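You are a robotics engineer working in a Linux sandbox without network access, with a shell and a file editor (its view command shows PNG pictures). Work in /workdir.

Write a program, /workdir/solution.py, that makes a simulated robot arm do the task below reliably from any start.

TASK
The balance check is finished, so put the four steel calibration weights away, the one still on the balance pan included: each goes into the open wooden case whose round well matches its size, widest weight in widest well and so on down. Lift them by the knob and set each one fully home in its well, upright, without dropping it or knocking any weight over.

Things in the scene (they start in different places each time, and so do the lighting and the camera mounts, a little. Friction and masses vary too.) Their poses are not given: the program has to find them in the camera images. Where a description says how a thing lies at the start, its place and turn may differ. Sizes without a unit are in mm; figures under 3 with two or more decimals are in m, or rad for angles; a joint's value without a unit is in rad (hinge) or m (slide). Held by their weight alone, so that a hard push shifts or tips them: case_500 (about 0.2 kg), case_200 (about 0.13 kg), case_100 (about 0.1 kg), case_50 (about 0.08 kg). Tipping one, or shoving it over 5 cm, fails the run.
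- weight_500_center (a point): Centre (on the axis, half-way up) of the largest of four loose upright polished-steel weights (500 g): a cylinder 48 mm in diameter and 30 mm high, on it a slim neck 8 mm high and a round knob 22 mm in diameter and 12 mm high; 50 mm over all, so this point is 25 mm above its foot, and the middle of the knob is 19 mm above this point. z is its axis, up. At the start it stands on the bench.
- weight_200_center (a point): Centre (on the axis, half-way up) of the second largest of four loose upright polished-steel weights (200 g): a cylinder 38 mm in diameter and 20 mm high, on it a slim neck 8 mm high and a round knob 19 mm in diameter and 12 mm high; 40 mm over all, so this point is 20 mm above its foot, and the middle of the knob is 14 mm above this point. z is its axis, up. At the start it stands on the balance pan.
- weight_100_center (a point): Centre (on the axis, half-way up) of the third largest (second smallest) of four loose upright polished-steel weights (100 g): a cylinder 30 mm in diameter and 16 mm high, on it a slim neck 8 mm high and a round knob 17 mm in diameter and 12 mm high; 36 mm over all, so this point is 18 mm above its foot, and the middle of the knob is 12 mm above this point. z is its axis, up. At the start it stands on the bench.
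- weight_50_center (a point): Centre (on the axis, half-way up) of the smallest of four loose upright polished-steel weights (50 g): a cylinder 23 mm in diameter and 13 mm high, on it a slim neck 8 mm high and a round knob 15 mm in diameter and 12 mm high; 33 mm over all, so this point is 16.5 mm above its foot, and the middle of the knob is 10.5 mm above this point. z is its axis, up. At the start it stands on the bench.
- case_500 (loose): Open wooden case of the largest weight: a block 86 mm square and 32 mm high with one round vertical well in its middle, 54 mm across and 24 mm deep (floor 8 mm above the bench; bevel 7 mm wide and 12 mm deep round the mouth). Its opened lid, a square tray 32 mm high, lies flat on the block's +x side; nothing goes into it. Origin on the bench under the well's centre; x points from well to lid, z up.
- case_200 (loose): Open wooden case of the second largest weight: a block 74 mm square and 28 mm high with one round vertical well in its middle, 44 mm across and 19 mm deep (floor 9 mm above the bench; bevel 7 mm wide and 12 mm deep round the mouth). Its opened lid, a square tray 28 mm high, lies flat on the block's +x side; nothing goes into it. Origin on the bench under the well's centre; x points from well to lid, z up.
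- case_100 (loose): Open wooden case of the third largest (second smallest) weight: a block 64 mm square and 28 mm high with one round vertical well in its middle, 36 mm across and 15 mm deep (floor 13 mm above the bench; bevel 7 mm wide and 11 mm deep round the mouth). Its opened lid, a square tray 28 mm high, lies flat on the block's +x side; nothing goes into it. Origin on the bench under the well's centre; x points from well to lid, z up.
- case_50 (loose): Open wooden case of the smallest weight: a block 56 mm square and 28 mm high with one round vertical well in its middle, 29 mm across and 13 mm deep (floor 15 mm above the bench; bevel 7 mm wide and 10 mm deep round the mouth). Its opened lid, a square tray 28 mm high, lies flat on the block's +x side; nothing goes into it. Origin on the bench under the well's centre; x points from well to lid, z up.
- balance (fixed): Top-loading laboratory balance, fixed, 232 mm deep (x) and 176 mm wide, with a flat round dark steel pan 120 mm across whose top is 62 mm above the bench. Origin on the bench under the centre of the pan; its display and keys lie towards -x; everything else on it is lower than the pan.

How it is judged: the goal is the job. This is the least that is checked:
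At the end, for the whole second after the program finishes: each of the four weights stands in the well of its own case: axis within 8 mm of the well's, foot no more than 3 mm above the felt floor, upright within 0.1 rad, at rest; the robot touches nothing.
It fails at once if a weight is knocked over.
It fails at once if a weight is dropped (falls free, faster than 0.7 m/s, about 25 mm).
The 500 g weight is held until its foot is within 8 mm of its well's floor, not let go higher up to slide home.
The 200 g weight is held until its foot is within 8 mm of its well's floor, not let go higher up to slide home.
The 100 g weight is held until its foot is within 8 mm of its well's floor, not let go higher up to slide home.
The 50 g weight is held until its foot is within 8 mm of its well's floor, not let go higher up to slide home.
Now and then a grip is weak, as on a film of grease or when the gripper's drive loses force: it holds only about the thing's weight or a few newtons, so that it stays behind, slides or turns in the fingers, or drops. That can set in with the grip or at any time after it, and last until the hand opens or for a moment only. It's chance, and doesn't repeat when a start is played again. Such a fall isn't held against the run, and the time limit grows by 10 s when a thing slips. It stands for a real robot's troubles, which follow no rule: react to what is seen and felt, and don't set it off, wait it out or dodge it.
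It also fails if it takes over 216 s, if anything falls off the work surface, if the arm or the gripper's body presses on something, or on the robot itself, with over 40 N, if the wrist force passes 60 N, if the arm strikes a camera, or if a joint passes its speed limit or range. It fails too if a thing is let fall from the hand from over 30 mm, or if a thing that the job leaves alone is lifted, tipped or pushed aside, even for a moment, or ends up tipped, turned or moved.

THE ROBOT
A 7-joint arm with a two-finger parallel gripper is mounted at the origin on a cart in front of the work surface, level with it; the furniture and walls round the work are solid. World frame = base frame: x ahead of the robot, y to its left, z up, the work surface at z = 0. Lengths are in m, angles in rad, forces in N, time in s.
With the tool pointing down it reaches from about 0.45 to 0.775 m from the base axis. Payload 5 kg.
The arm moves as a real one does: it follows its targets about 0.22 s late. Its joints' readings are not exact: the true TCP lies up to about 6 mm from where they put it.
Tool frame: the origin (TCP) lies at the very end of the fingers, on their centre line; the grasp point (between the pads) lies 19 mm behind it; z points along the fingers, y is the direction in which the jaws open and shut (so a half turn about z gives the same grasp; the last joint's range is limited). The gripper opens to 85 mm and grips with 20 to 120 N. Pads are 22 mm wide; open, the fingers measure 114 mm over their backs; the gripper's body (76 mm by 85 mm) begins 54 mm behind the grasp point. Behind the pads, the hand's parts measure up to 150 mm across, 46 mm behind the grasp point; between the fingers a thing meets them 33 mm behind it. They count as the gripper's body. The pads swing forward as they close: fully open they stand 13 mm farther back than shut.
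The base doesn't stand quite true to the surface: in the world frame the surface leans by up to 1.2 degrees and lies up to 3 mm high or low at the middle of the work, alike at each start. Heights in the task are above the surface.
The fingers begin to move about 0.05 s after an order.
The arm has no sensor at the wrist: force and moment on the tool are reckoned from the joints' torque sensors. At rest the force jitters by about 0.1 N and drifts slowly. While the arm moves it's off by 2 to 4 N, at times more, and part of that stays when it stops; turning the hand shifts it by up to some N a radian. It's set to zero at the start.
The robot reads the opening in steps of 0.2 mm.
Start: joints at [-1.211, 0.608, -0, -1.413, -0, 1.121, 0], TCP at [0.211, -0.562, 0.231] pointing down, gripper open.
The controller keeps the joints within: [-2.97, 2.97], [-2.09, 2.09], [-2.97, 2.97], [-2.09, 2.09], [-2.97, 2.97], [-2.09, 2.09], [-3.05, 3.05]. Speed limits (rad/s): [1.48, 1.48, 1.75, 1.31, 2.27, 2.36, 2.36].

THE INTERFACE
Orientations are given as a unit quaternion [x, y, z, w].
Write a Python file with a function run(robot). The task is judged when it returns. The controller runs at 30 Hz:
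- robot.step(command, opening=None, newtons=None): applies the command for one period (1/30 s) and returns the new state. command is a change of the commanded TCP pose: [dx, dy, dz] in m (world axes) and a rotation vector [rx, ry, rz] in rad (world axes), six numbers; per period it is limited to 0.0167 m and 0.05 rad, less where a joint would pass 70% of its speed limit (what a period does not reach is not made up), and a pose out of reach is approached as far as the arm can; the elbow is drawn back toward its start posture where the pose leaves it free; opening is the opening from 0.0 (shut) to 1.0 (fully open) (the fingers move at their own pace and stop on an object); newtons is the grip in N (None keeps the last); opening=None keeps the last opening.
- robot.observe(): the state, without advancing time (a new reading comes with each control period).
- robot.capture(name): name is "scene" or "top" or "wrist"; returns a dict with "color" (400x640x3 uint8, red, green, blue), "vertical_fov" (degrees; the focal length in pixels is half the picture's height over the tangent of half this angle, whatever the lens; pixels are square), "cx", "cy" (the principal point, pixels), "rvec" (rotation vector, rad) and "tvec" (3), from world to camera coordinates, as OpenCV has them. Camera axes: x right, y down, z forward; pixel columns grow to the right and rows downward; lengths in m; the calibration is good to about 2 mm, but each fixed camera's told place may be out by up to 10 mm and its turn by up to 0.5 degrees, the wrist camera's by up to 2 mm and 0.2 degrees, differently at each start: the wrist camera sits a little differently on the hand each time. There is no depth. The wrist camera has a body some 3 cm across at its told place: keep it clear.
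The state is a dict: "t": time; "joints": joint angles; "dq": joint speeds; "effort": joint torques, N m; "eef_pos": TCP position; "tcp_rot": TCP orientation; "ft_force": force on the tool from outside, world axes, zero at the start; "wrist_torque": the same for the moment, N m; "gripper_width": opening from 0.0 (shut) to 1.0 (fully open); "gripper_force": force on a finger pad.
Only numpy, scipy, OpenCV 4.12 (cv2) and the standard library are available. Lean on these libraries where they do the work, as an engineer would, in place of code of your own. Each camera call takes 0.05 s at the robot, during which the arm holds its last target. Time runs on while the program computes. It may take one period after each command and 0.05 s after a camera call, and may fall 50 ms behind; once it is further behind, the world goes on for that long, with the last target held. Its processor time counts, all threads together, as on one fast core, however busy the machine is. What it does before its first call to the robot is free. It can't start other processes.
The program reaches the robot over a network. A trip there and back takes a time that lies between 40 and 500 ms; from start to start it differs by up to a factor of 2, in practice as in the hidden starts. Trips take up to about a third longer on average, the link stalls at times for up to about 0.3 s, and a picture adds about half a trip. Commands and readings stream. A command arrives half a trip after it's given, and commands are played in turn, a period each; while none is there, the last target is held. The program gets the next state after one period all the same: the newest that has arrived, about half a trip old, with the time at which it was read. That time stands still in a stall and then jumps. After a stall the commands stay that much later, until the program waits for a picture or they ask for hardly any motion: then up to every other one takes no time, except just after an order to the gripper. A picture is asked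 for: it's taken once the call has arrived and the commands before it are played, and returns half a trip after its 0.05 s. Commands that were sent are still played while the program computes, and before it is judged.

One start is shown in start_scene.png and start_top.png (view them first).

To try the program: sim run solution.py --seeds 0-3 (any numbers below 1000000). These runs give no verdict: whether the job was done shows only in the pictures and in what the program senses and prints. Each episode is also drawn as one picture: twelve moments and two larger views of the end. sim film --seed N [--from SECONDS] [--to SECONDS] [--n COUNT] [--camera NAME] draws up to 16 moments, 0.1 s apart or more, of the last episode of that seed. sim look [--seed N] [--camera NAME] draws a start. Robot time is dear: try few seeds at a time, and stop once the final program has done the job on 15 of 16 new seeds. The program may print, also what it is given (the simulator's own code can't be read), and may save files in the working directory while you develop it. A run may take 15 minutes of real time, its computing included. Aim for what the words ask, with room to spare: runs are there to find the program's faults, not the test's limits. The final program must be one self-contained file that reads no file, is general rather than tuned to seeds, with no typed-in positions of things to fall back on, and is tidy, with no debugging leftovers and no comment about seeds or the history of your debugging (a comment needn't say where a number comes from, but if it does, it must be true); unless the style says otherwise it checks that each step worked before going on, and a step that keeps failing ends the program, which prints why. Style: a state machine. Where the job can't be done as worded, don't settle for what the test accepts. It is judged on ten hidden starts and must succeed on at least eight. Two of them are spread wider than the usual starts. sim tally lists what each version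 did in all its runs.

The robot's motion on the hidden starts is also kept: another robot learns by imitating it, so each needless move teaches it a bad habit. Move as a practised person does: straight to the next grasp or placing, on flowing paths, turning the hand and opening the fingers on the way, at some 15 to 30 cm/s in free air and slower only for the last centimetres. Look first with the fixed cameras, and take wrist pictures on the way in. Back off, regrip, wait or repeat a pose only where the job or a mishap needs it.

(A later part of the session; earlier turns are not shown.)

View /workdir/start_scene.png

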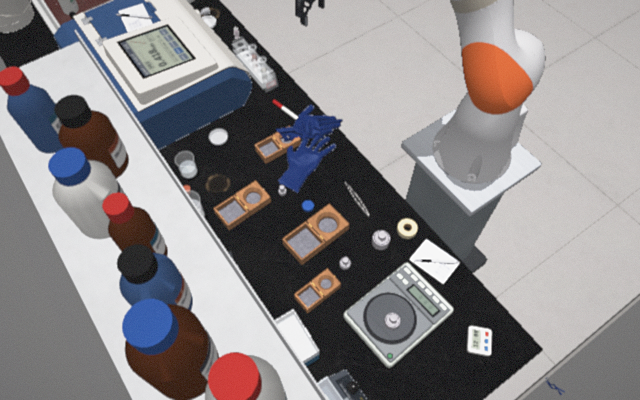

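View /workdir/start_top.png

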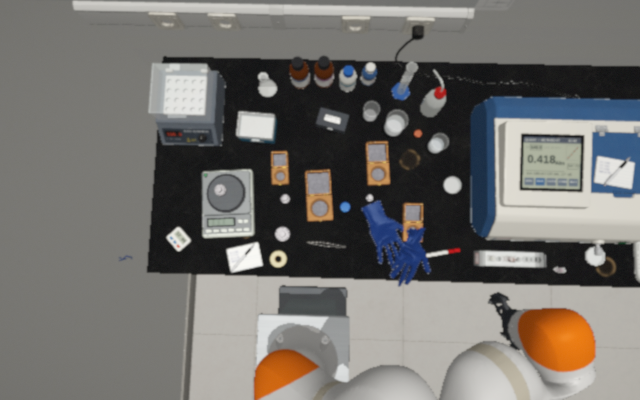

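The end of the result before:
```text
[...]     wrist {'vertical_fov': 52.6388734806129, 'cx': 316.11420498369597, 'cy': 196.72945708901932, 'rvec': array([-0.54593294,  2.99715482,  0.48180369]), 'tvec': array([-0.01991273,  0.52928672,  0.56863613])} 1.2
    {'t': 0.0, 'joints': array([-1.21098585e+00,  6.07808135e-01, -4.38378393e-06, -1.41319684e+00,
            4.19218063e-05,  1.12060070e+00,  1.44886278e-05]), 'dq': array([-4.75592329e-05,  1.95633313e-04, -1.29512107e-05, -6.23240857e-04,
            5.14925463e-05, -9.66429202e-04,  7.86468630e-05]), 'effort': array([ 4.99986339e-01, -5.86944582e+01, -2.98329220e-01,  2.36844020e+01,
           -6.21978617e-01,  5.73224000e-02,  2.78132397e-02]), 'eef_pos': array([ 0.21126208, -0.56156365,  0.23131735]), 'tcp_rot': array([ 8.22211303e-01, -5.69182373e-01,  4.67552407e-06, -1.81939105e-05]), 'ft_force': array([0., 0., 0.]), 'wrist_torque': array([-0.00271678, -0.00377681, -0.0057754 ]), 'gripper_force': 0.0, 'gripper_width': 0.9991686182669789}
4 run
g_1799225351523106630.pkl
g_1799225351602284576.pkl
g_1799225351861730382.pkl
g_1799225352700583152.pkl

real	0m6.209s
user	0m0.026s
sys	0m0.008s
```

```bash
cd /workdir; cat > tools.py <<'E'
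import pickle,glob,cv2,numpy as np
from scipy.spatial.transform import Rotation as Rot
def cam(d):
    f=200/np.tan(np.radians(d['vertical_fov'])/2)
    K=np.array([[f,0,d['cx']],[0,f,d['cy']],[0,0,1]]);R=cv2.Rodrigues(np.array(d['rvec']))[0];t=np.array(d['tvec'])
    return K,R,t
def rect(d,z,x0,x1,y0,y1,res):
    K,R,t=cam(d)
    xs=np.arange(x1,x0,-res);ys=np.arange(y1,y0,-res)
    X,Y=np.meshgrid(xs,ys,indexing='ij')
    P=np.stack([X,Y,X*0+z],-1)@R.T+t; u=P@K.T; u=(u[...,:2]/u[...,2:]).astype('f4')
    return cv2.remap(d['color'],u[...,0],u[...,1],cv2.INTER_CUBIC)[...,::-1].copy()
E
python3 - <<'E'
from tools import *
np.set_printoptions(precision=4,suppress=True)
rows=[]
for f in sorted(glob.glob('data/g_*')):
    d=pickle.load(open(f,'rb'))
    for c in('top','scene','wrist'):
        K,R,t=cam(d[c]);print(c,K[0,0],-R.T@t,R[2])
    Rt=Rot.from_quat(d['state']['tcp_rot']).as_matrix()
    print('cam in tool',Rt.T@(-R.T@t-d['state']['eef_pos']),Rt.T@R.T)
    rows.append(np.hstack([rect(d[c],.02,.35,.85,-.45,.45,.001) for c in('top','scene')]))
cv2.imwrite('m.png',np.vstack(rows))
E
```

View /workdir/m.png

```text
top 393.5345754434959 [ 0.443  -0.0578  1.3827] [ 0.0449 -0.0138 -0.9989]
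scene 527.7792477004145 [0.9799 0.562  1.3439] [-0.2859 -0.4205 -0.861 ]
wrist 404.32387813191536 [ 0.2216 -0.6441  0.3741] [-0.1109  0.2932 -0.9496]
cam in tool [ 0.0809  0.0194 -0.1428] [[ 0.0006 -0.9496 -0.3134]
 [ 1.      0.0005  0.0005]
 [-0.0004 -0.3134  0.9496]]
top 393.5345754434959 [ 0.4329 -0.0669  1.4162] [ 0.0684 -0.006  -0.9976]
scene 527.7792477004145 [0.9561 0.5454 1.35  ] [-0.2917 -0.4213 -0.8588]
wrist 404.32387813191536 [ 0.2216 -0.6441  0.3741] [-0.1109  0.2932 -0.9496]
cam in tool [ 0.0809  0.0194 -0.1428] [[ 0.0006 -0.9496 -0.3134]
 [ 1.      0.0004  0.0005]
 [-0.0003 -0.3134  0.9496]]
top 393.5345754434959 [ 0.4482 -0.0486  1.3903] [ 0.0691 -0.0111 -0.9975]
scene 527.7792477004145 [0.962  0.5424 1.3453] [-0.3107 -0.4232 -0.8511]
wrist 404.32387813191536 [ 0.2216 -0.6441  0.3741] [-0.1109  0.2932 -0.9496]
cam in tool [ 0.0809  0.0194 -0.1427] [[ 0.0006 -0.9496 -0.3135]
 [ 1.      0.0005  0.0006]
 [-0.0004 -0.3135  0.9496]]
top 393.5345754434959 [ 0.4477 -0.0672  1.4102] [ 0.0526 -0.0096 -0.9986]
scene 527.7792477004145 [0.967  0.558  1.3543] [-0.2975 -0.4233 -0.8558]
wrist 404.32387813191536 [ 0.2216 -0.6441  0.3741] [-0.1109  0.2932 -0.9496]
cam in tool [ 0.0809  0.0194 -0.1428] [[ 0.0006 -0.9496 -0.3135]
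 [ 1.      0.0005  0.0006]
 [-0.0004 -0.3135  0.9496]]
```

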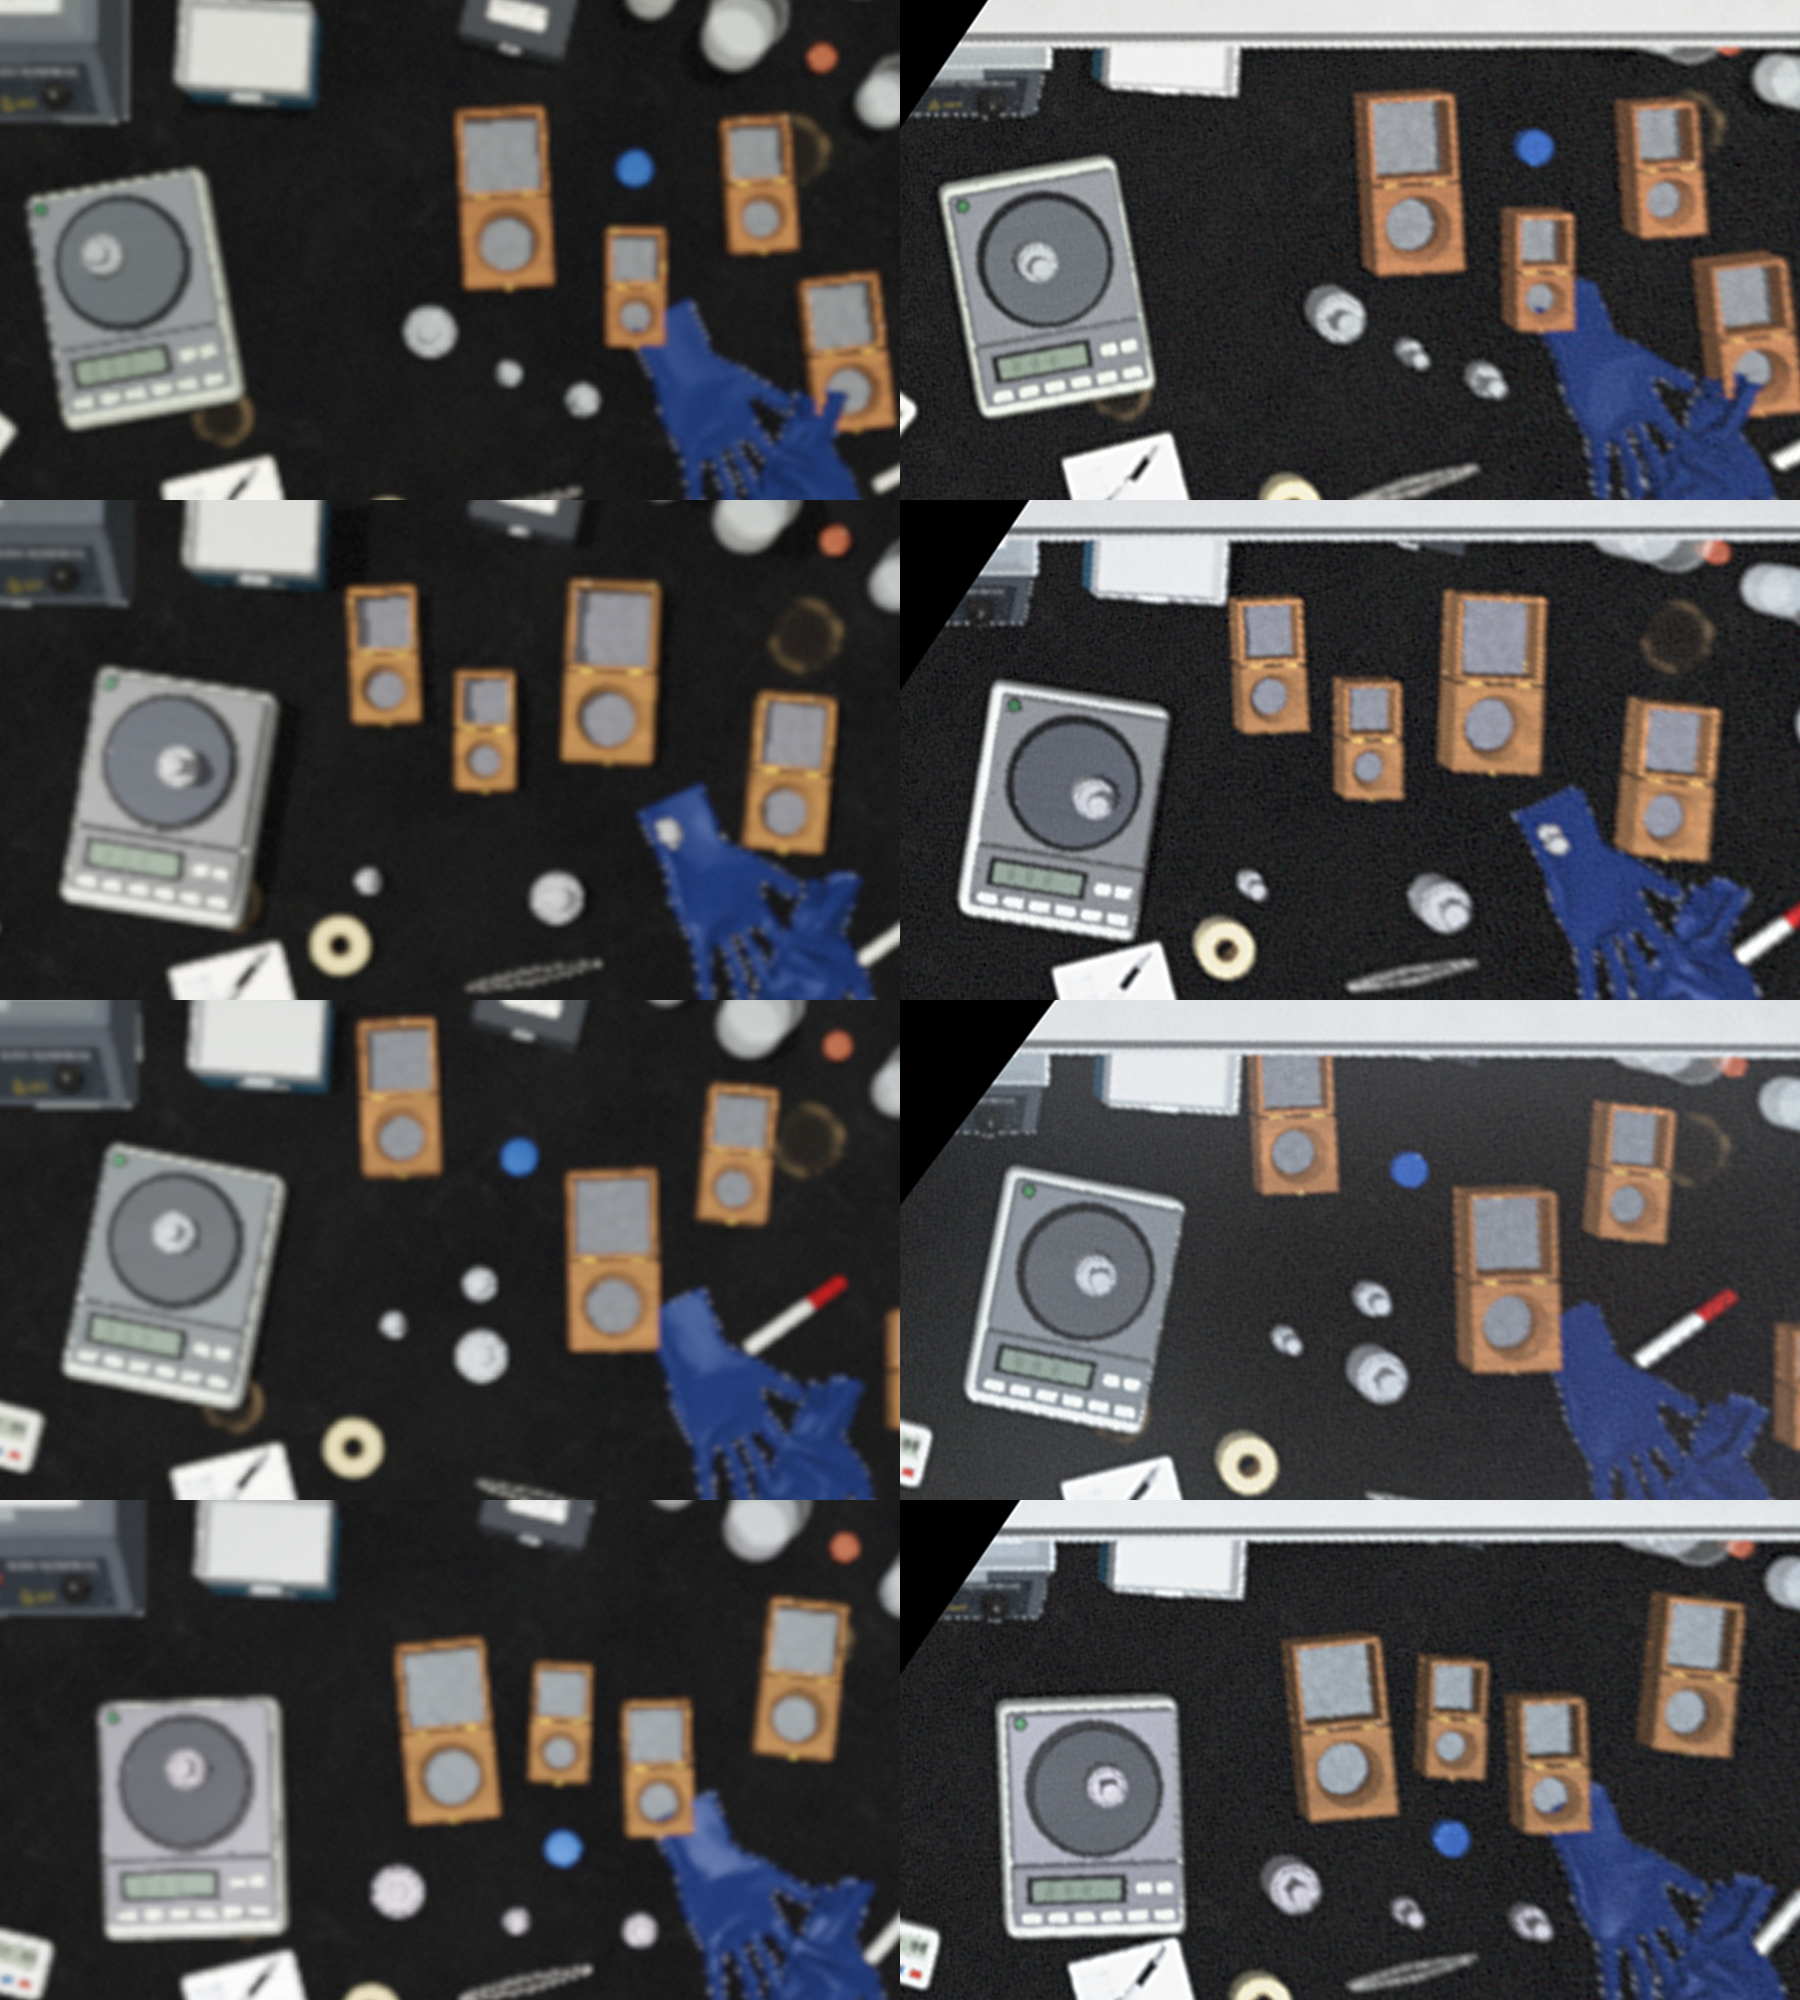

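```bash
cd /workdir; mkdir -p looks; time (for s in $(seq 4 43); do for c in top scene; do p=$(sim look --seed $s --camera $c | awk '{print $2}'); mv $p looks/${c}_$s.png; done; done); python3 - <<'E'
import cv2,numpy as np
for k,r in enumerate((range(4,24),range(24,44))):
  im=[cv2.resize(cv2.imread(f'looks/top_{s}.png')[90:290,170:490],None,fx=1.5,fy=1.5,interpolation=cv2.INTER_CUBIC) for s in r]
  cv2.imwrite(f'm{k}.png',np.vstack([np.hstack(im[i:i+4]) for i in range(0,20,4)]))
E
```

View /workdir/m0.png

View /workdir/m1.png

```text

real	1m58.732s
user	0m2.155s
sys	0m0.483s
```

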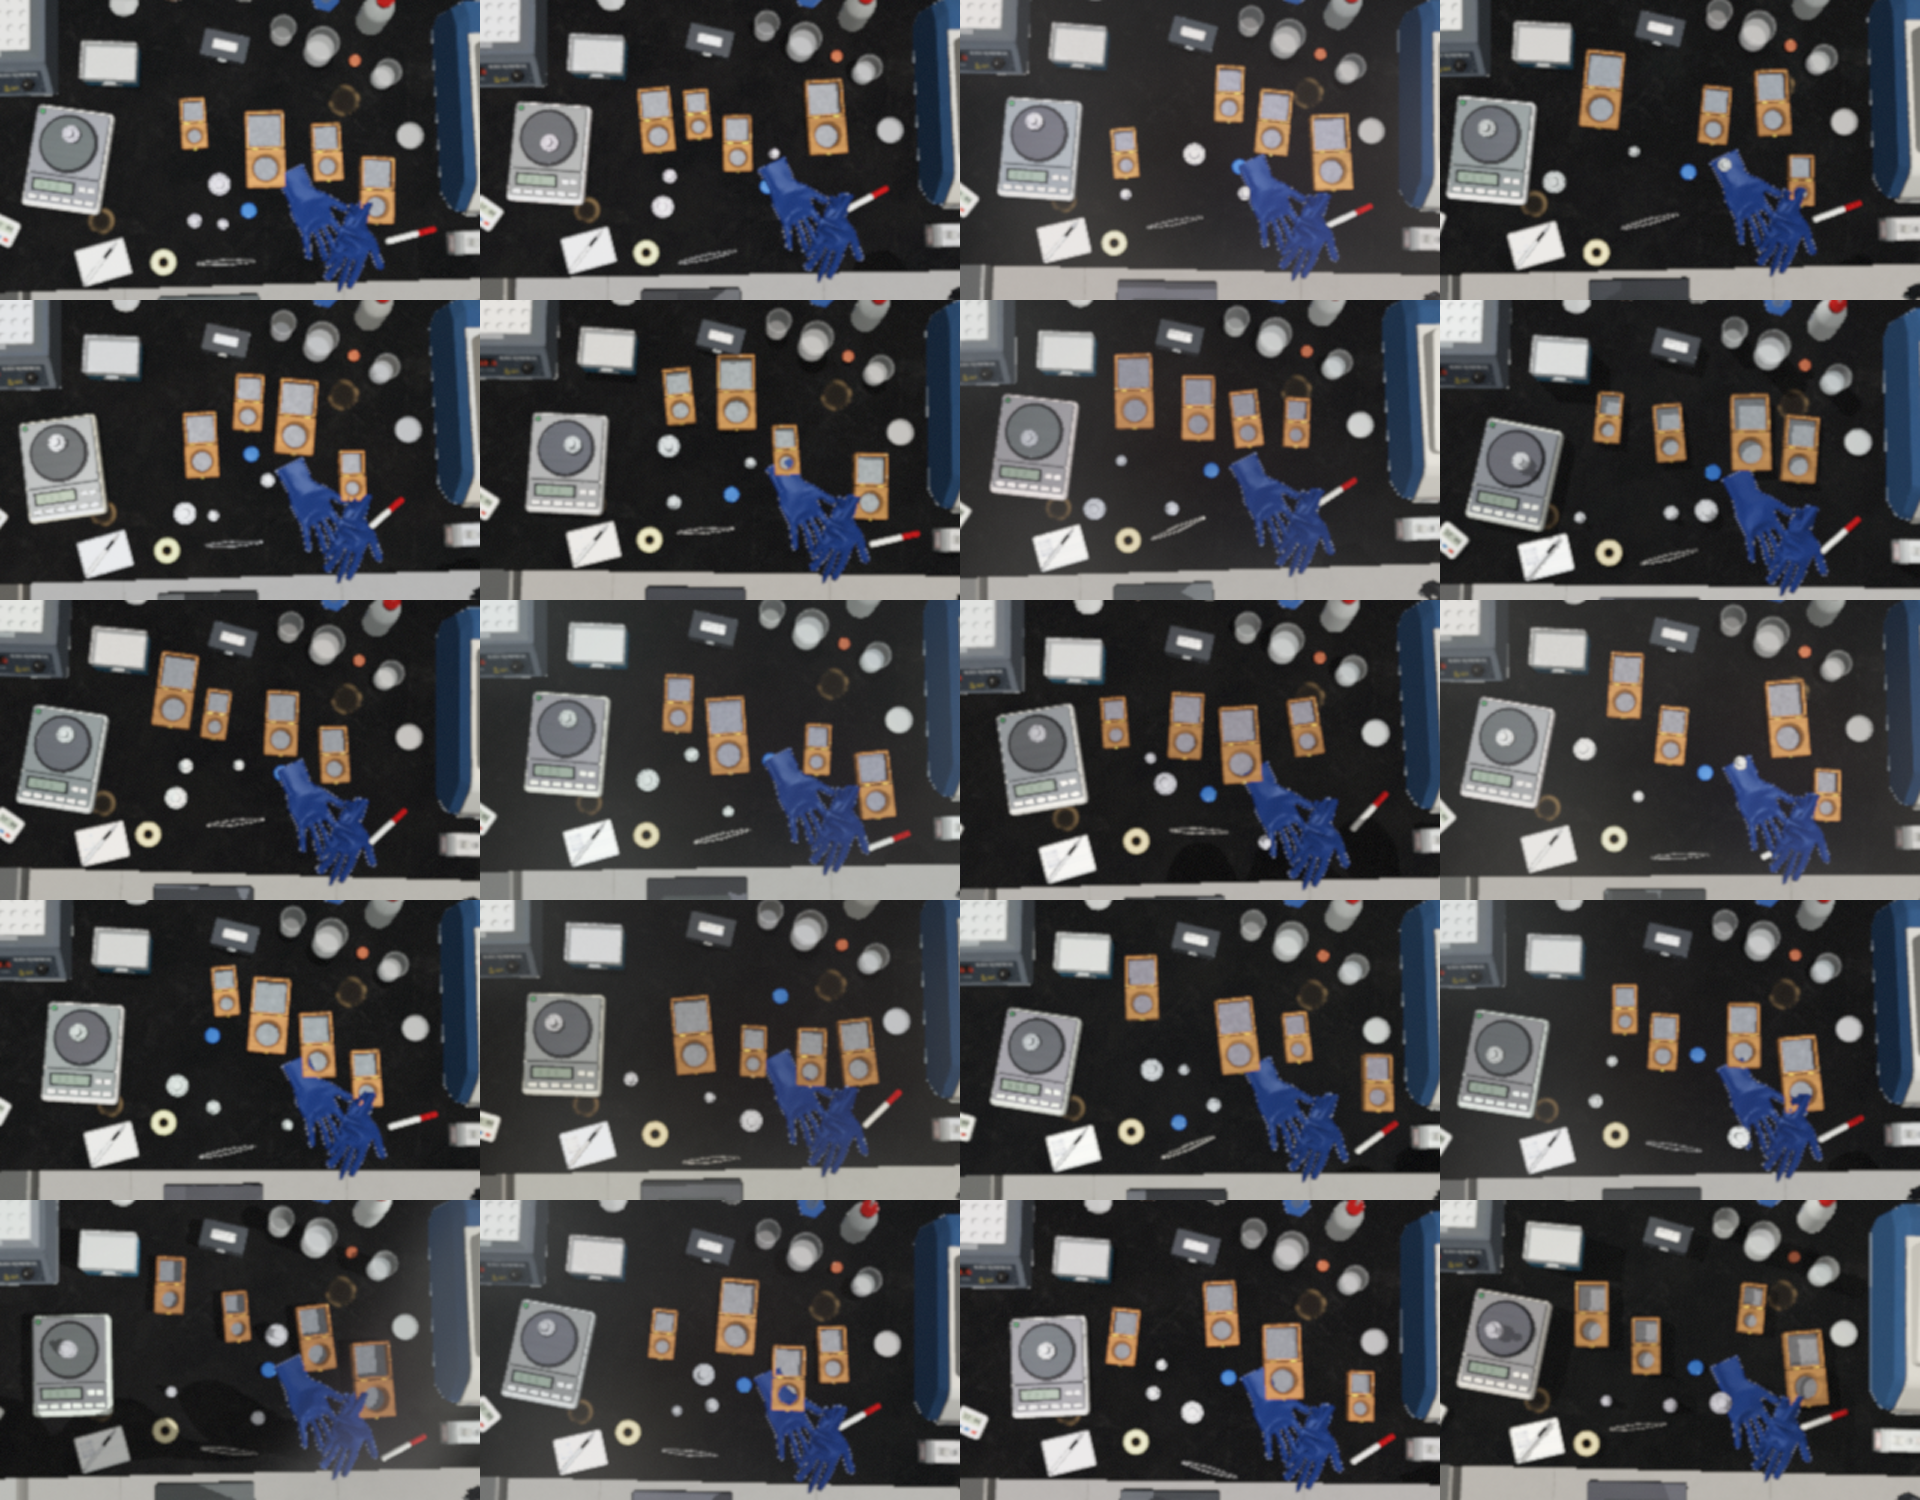

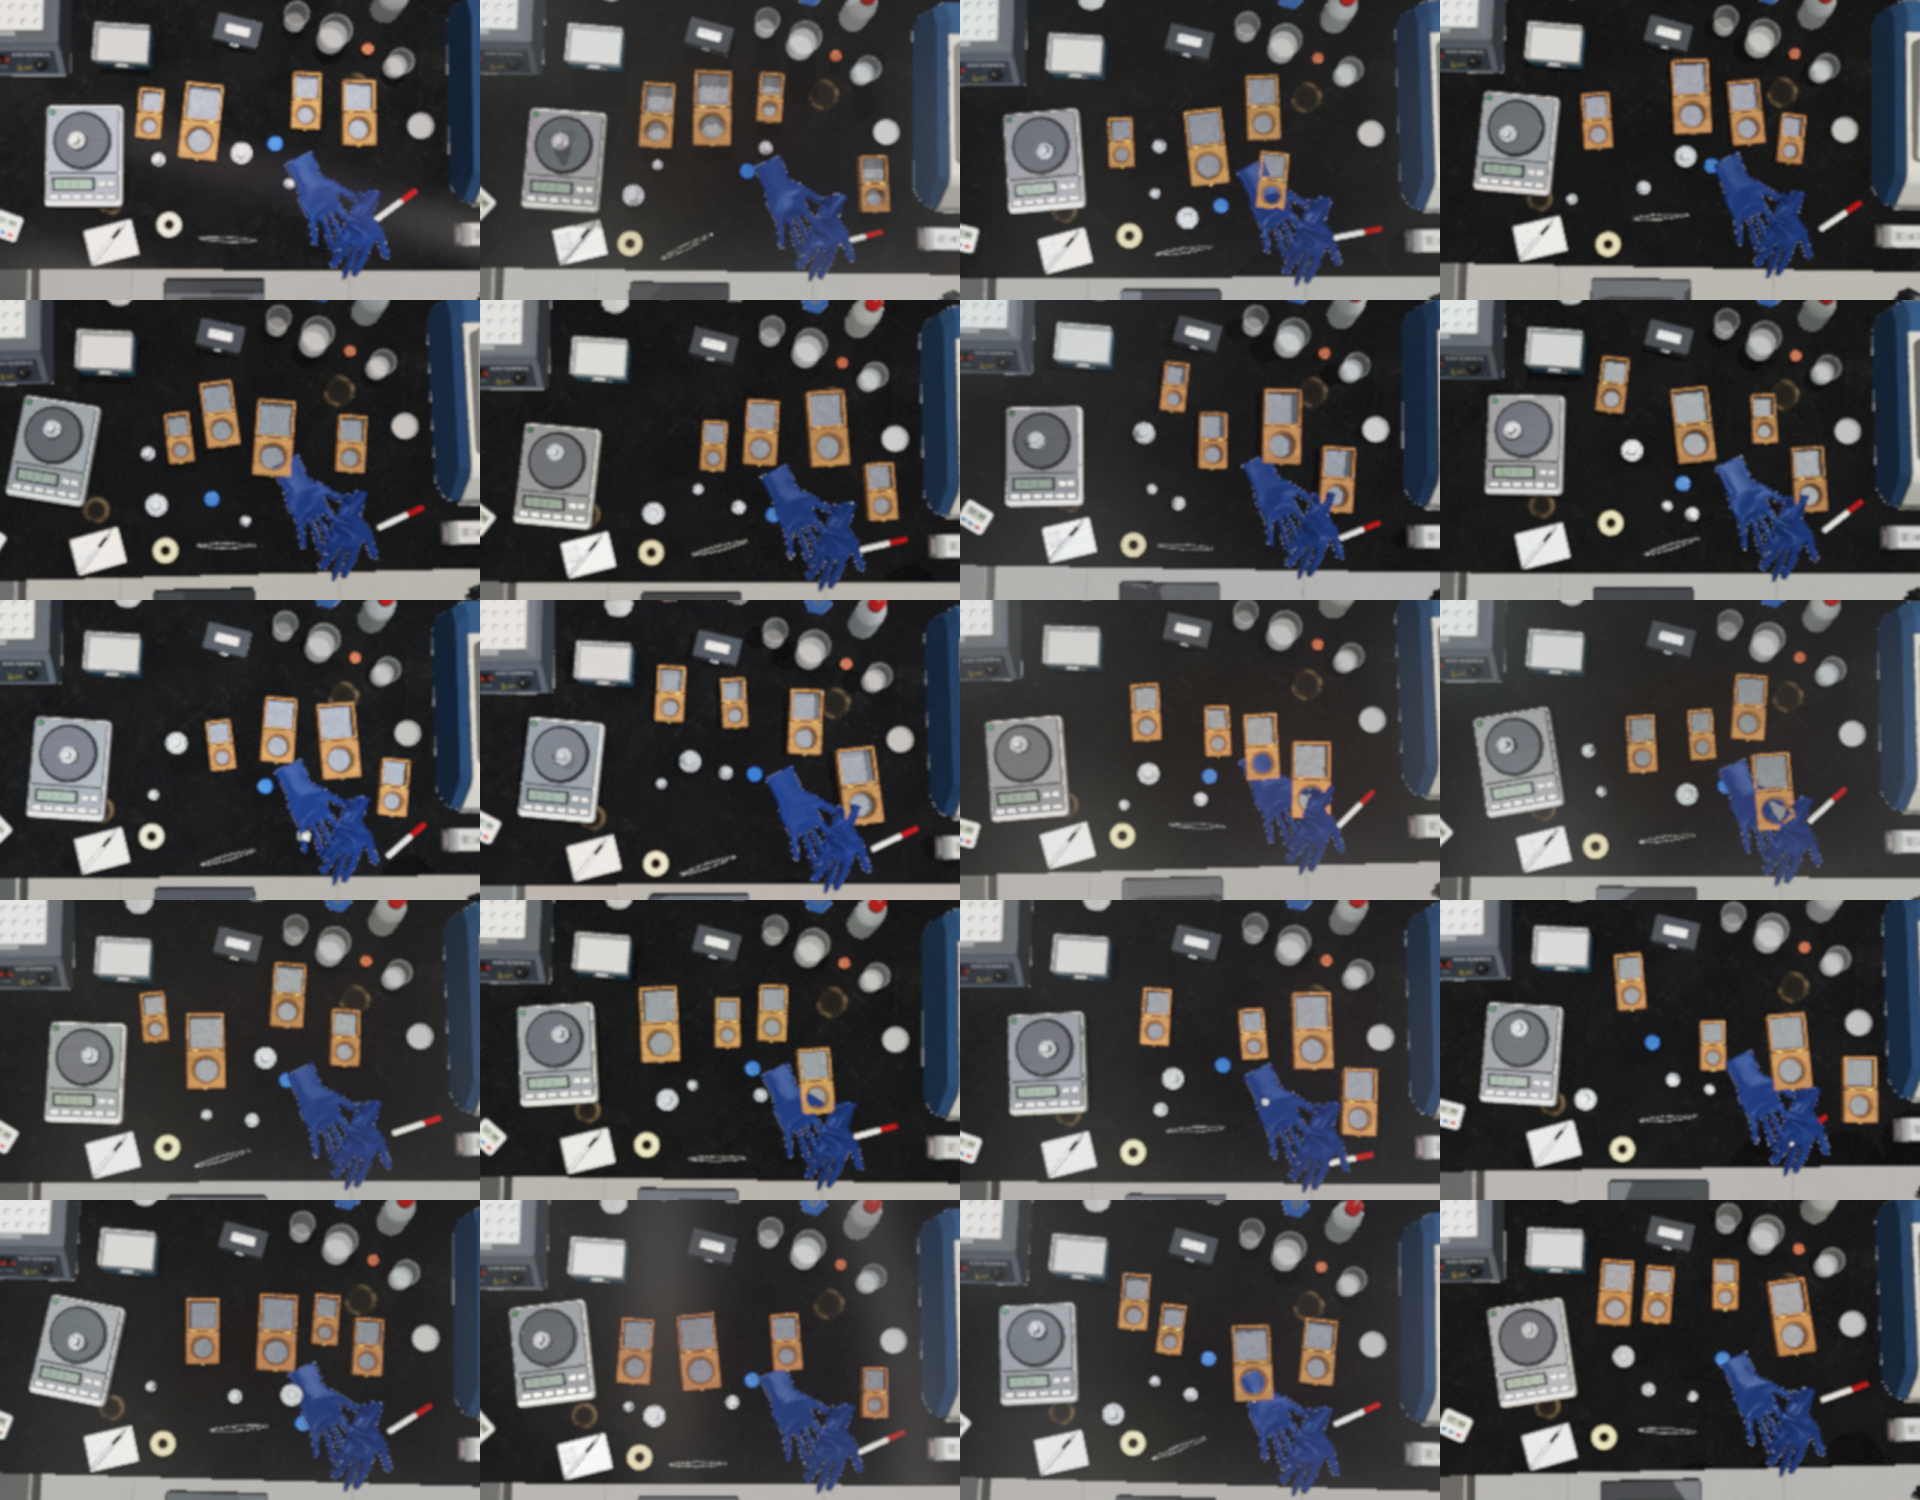

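```bash
cd /workdir; cat > ex1.py <<'E'
import pickle,numpy as np
from scipy.spatial.transform import Rotation as Rot
def run(robot):
    s=robot.observe(); p=np.array(s['eef_pos']); R=Rot.from_quat(s['tcp_rot']); yaw=np.arctan2(*R.as_matrix()[1::-1,0])
    cur=np.r_[p,yaw]; log=[]; pics=[]
    def step(n,o=None,f=None):
        nonlocal cur
        d=n-cur; s=robot.step([*d[:3],0,0,d[3]],o,f); cur=n.copy(); log.append((cur,s)); return s
    def go(g,T,o=None):
        a=cur.copy(); g=np.array(g,float); N=int(T*30)
        pol=lambda v:np.r_[np.hypot(*v[:2]),np.arctan2(v[1],v[0]),v[2:]]
        for i in range(1,N+1):
            u=i/N; u=u*u*(3-2*u); q=pol(a)+(pol(g)-pol(a))*u
            step(np.r_[q[0]*np.cos(q[1]),q[0]*np.sin(q[1]),q[2:]],o)
    def wait(n,o=None,f=None):
        for i in range(n): step(cur,o,f)
    def pic():
        c=robot.capture('wrist'); pics.append((c,cur.copy(),robot.observe(),len(log)))
    go([.485,-.03,.16,0],3.5,.55); pic(); pic()
    go([.485,-.03,.10,0],1); pic();pic()
    go([.485,-.03,.07,0],.7); pic()
    go([.565,-.03,.09,0],1); pic()
    go([.52,.06,.09,0],1); pic()
    go([.61,.27,.15,0],1.6); pic()
    go([.66,.05,.10,0],1.6); pic()
    go([.50,-.16,.09,0],1.6); pic()
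    go([.47,-.16,.12,.5],1); pic()
    # touch the bare bench with shut fingers
    go([.52,.14,.03,0],2,0.); wait(20)
    f0=log[-1][1]['ft_force'][2]
    for i in range(200):
        s=step(cur-[0,0,.006/30,0])
        if s['ft_force'][2]-f0>9: break
    wait(20); pic()
    go(cur+[0,0,.05,0],1); wait(20)
    pickle.dump((log,pics),open('data/ex1.pkl','wb'))
E
sim run ex1.py --seeds 0; python3 - <<'E'
from tools import *
np.set_printoptions(precision=4,suppress=True,linewidth=200)
log,pics=pickle.load(open('data/ex1.pkl','rb'))
im=[p[0]['color'][...,::-1] for p in pics]
cv2.imwrite('m.png',np.vstack([np.hstack(im[i:i+3]) for i in range(0,12,3)]))
for c,cur,s,n in pics:
    K,R,t=cam(c); C=-R.T@t; print(n,cur,s['t'],s['eef_pos'],C-Rot.from_quat(s['tcp_rot']).apply([0.0809,0.0194,-0.1428]))
for i,(c,s) in enumerate(log):
    if i%5==0 or i>len(log)-100: print(i,round(s['t'],2),c[:3],(s['eef_pos']-c[:3])*1000,s['ft_force'].round(1),round(s['gripper_width']*85,1),round(s['gripper_force'],1))
E
```

View /workdir/m.png

```text
seed 0: stopped at 27.04 s: the force at the wrist passed 60 N (27.04 s)
  peaks (forces smoothed over 0.04 s; joint_speed as a share of its limit): {'wrist_N': 60.33, 'joint_speed': 0.38}
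seed 0 drawn, picture: /workdir/pics/film_5_0.png
1 run
Traceback (most recent call last):
  File "<stdin>", line 3, in <module>
FileNotFoundError: [Errno 2] No such file or directory: 'data/ex1.pkl'
```

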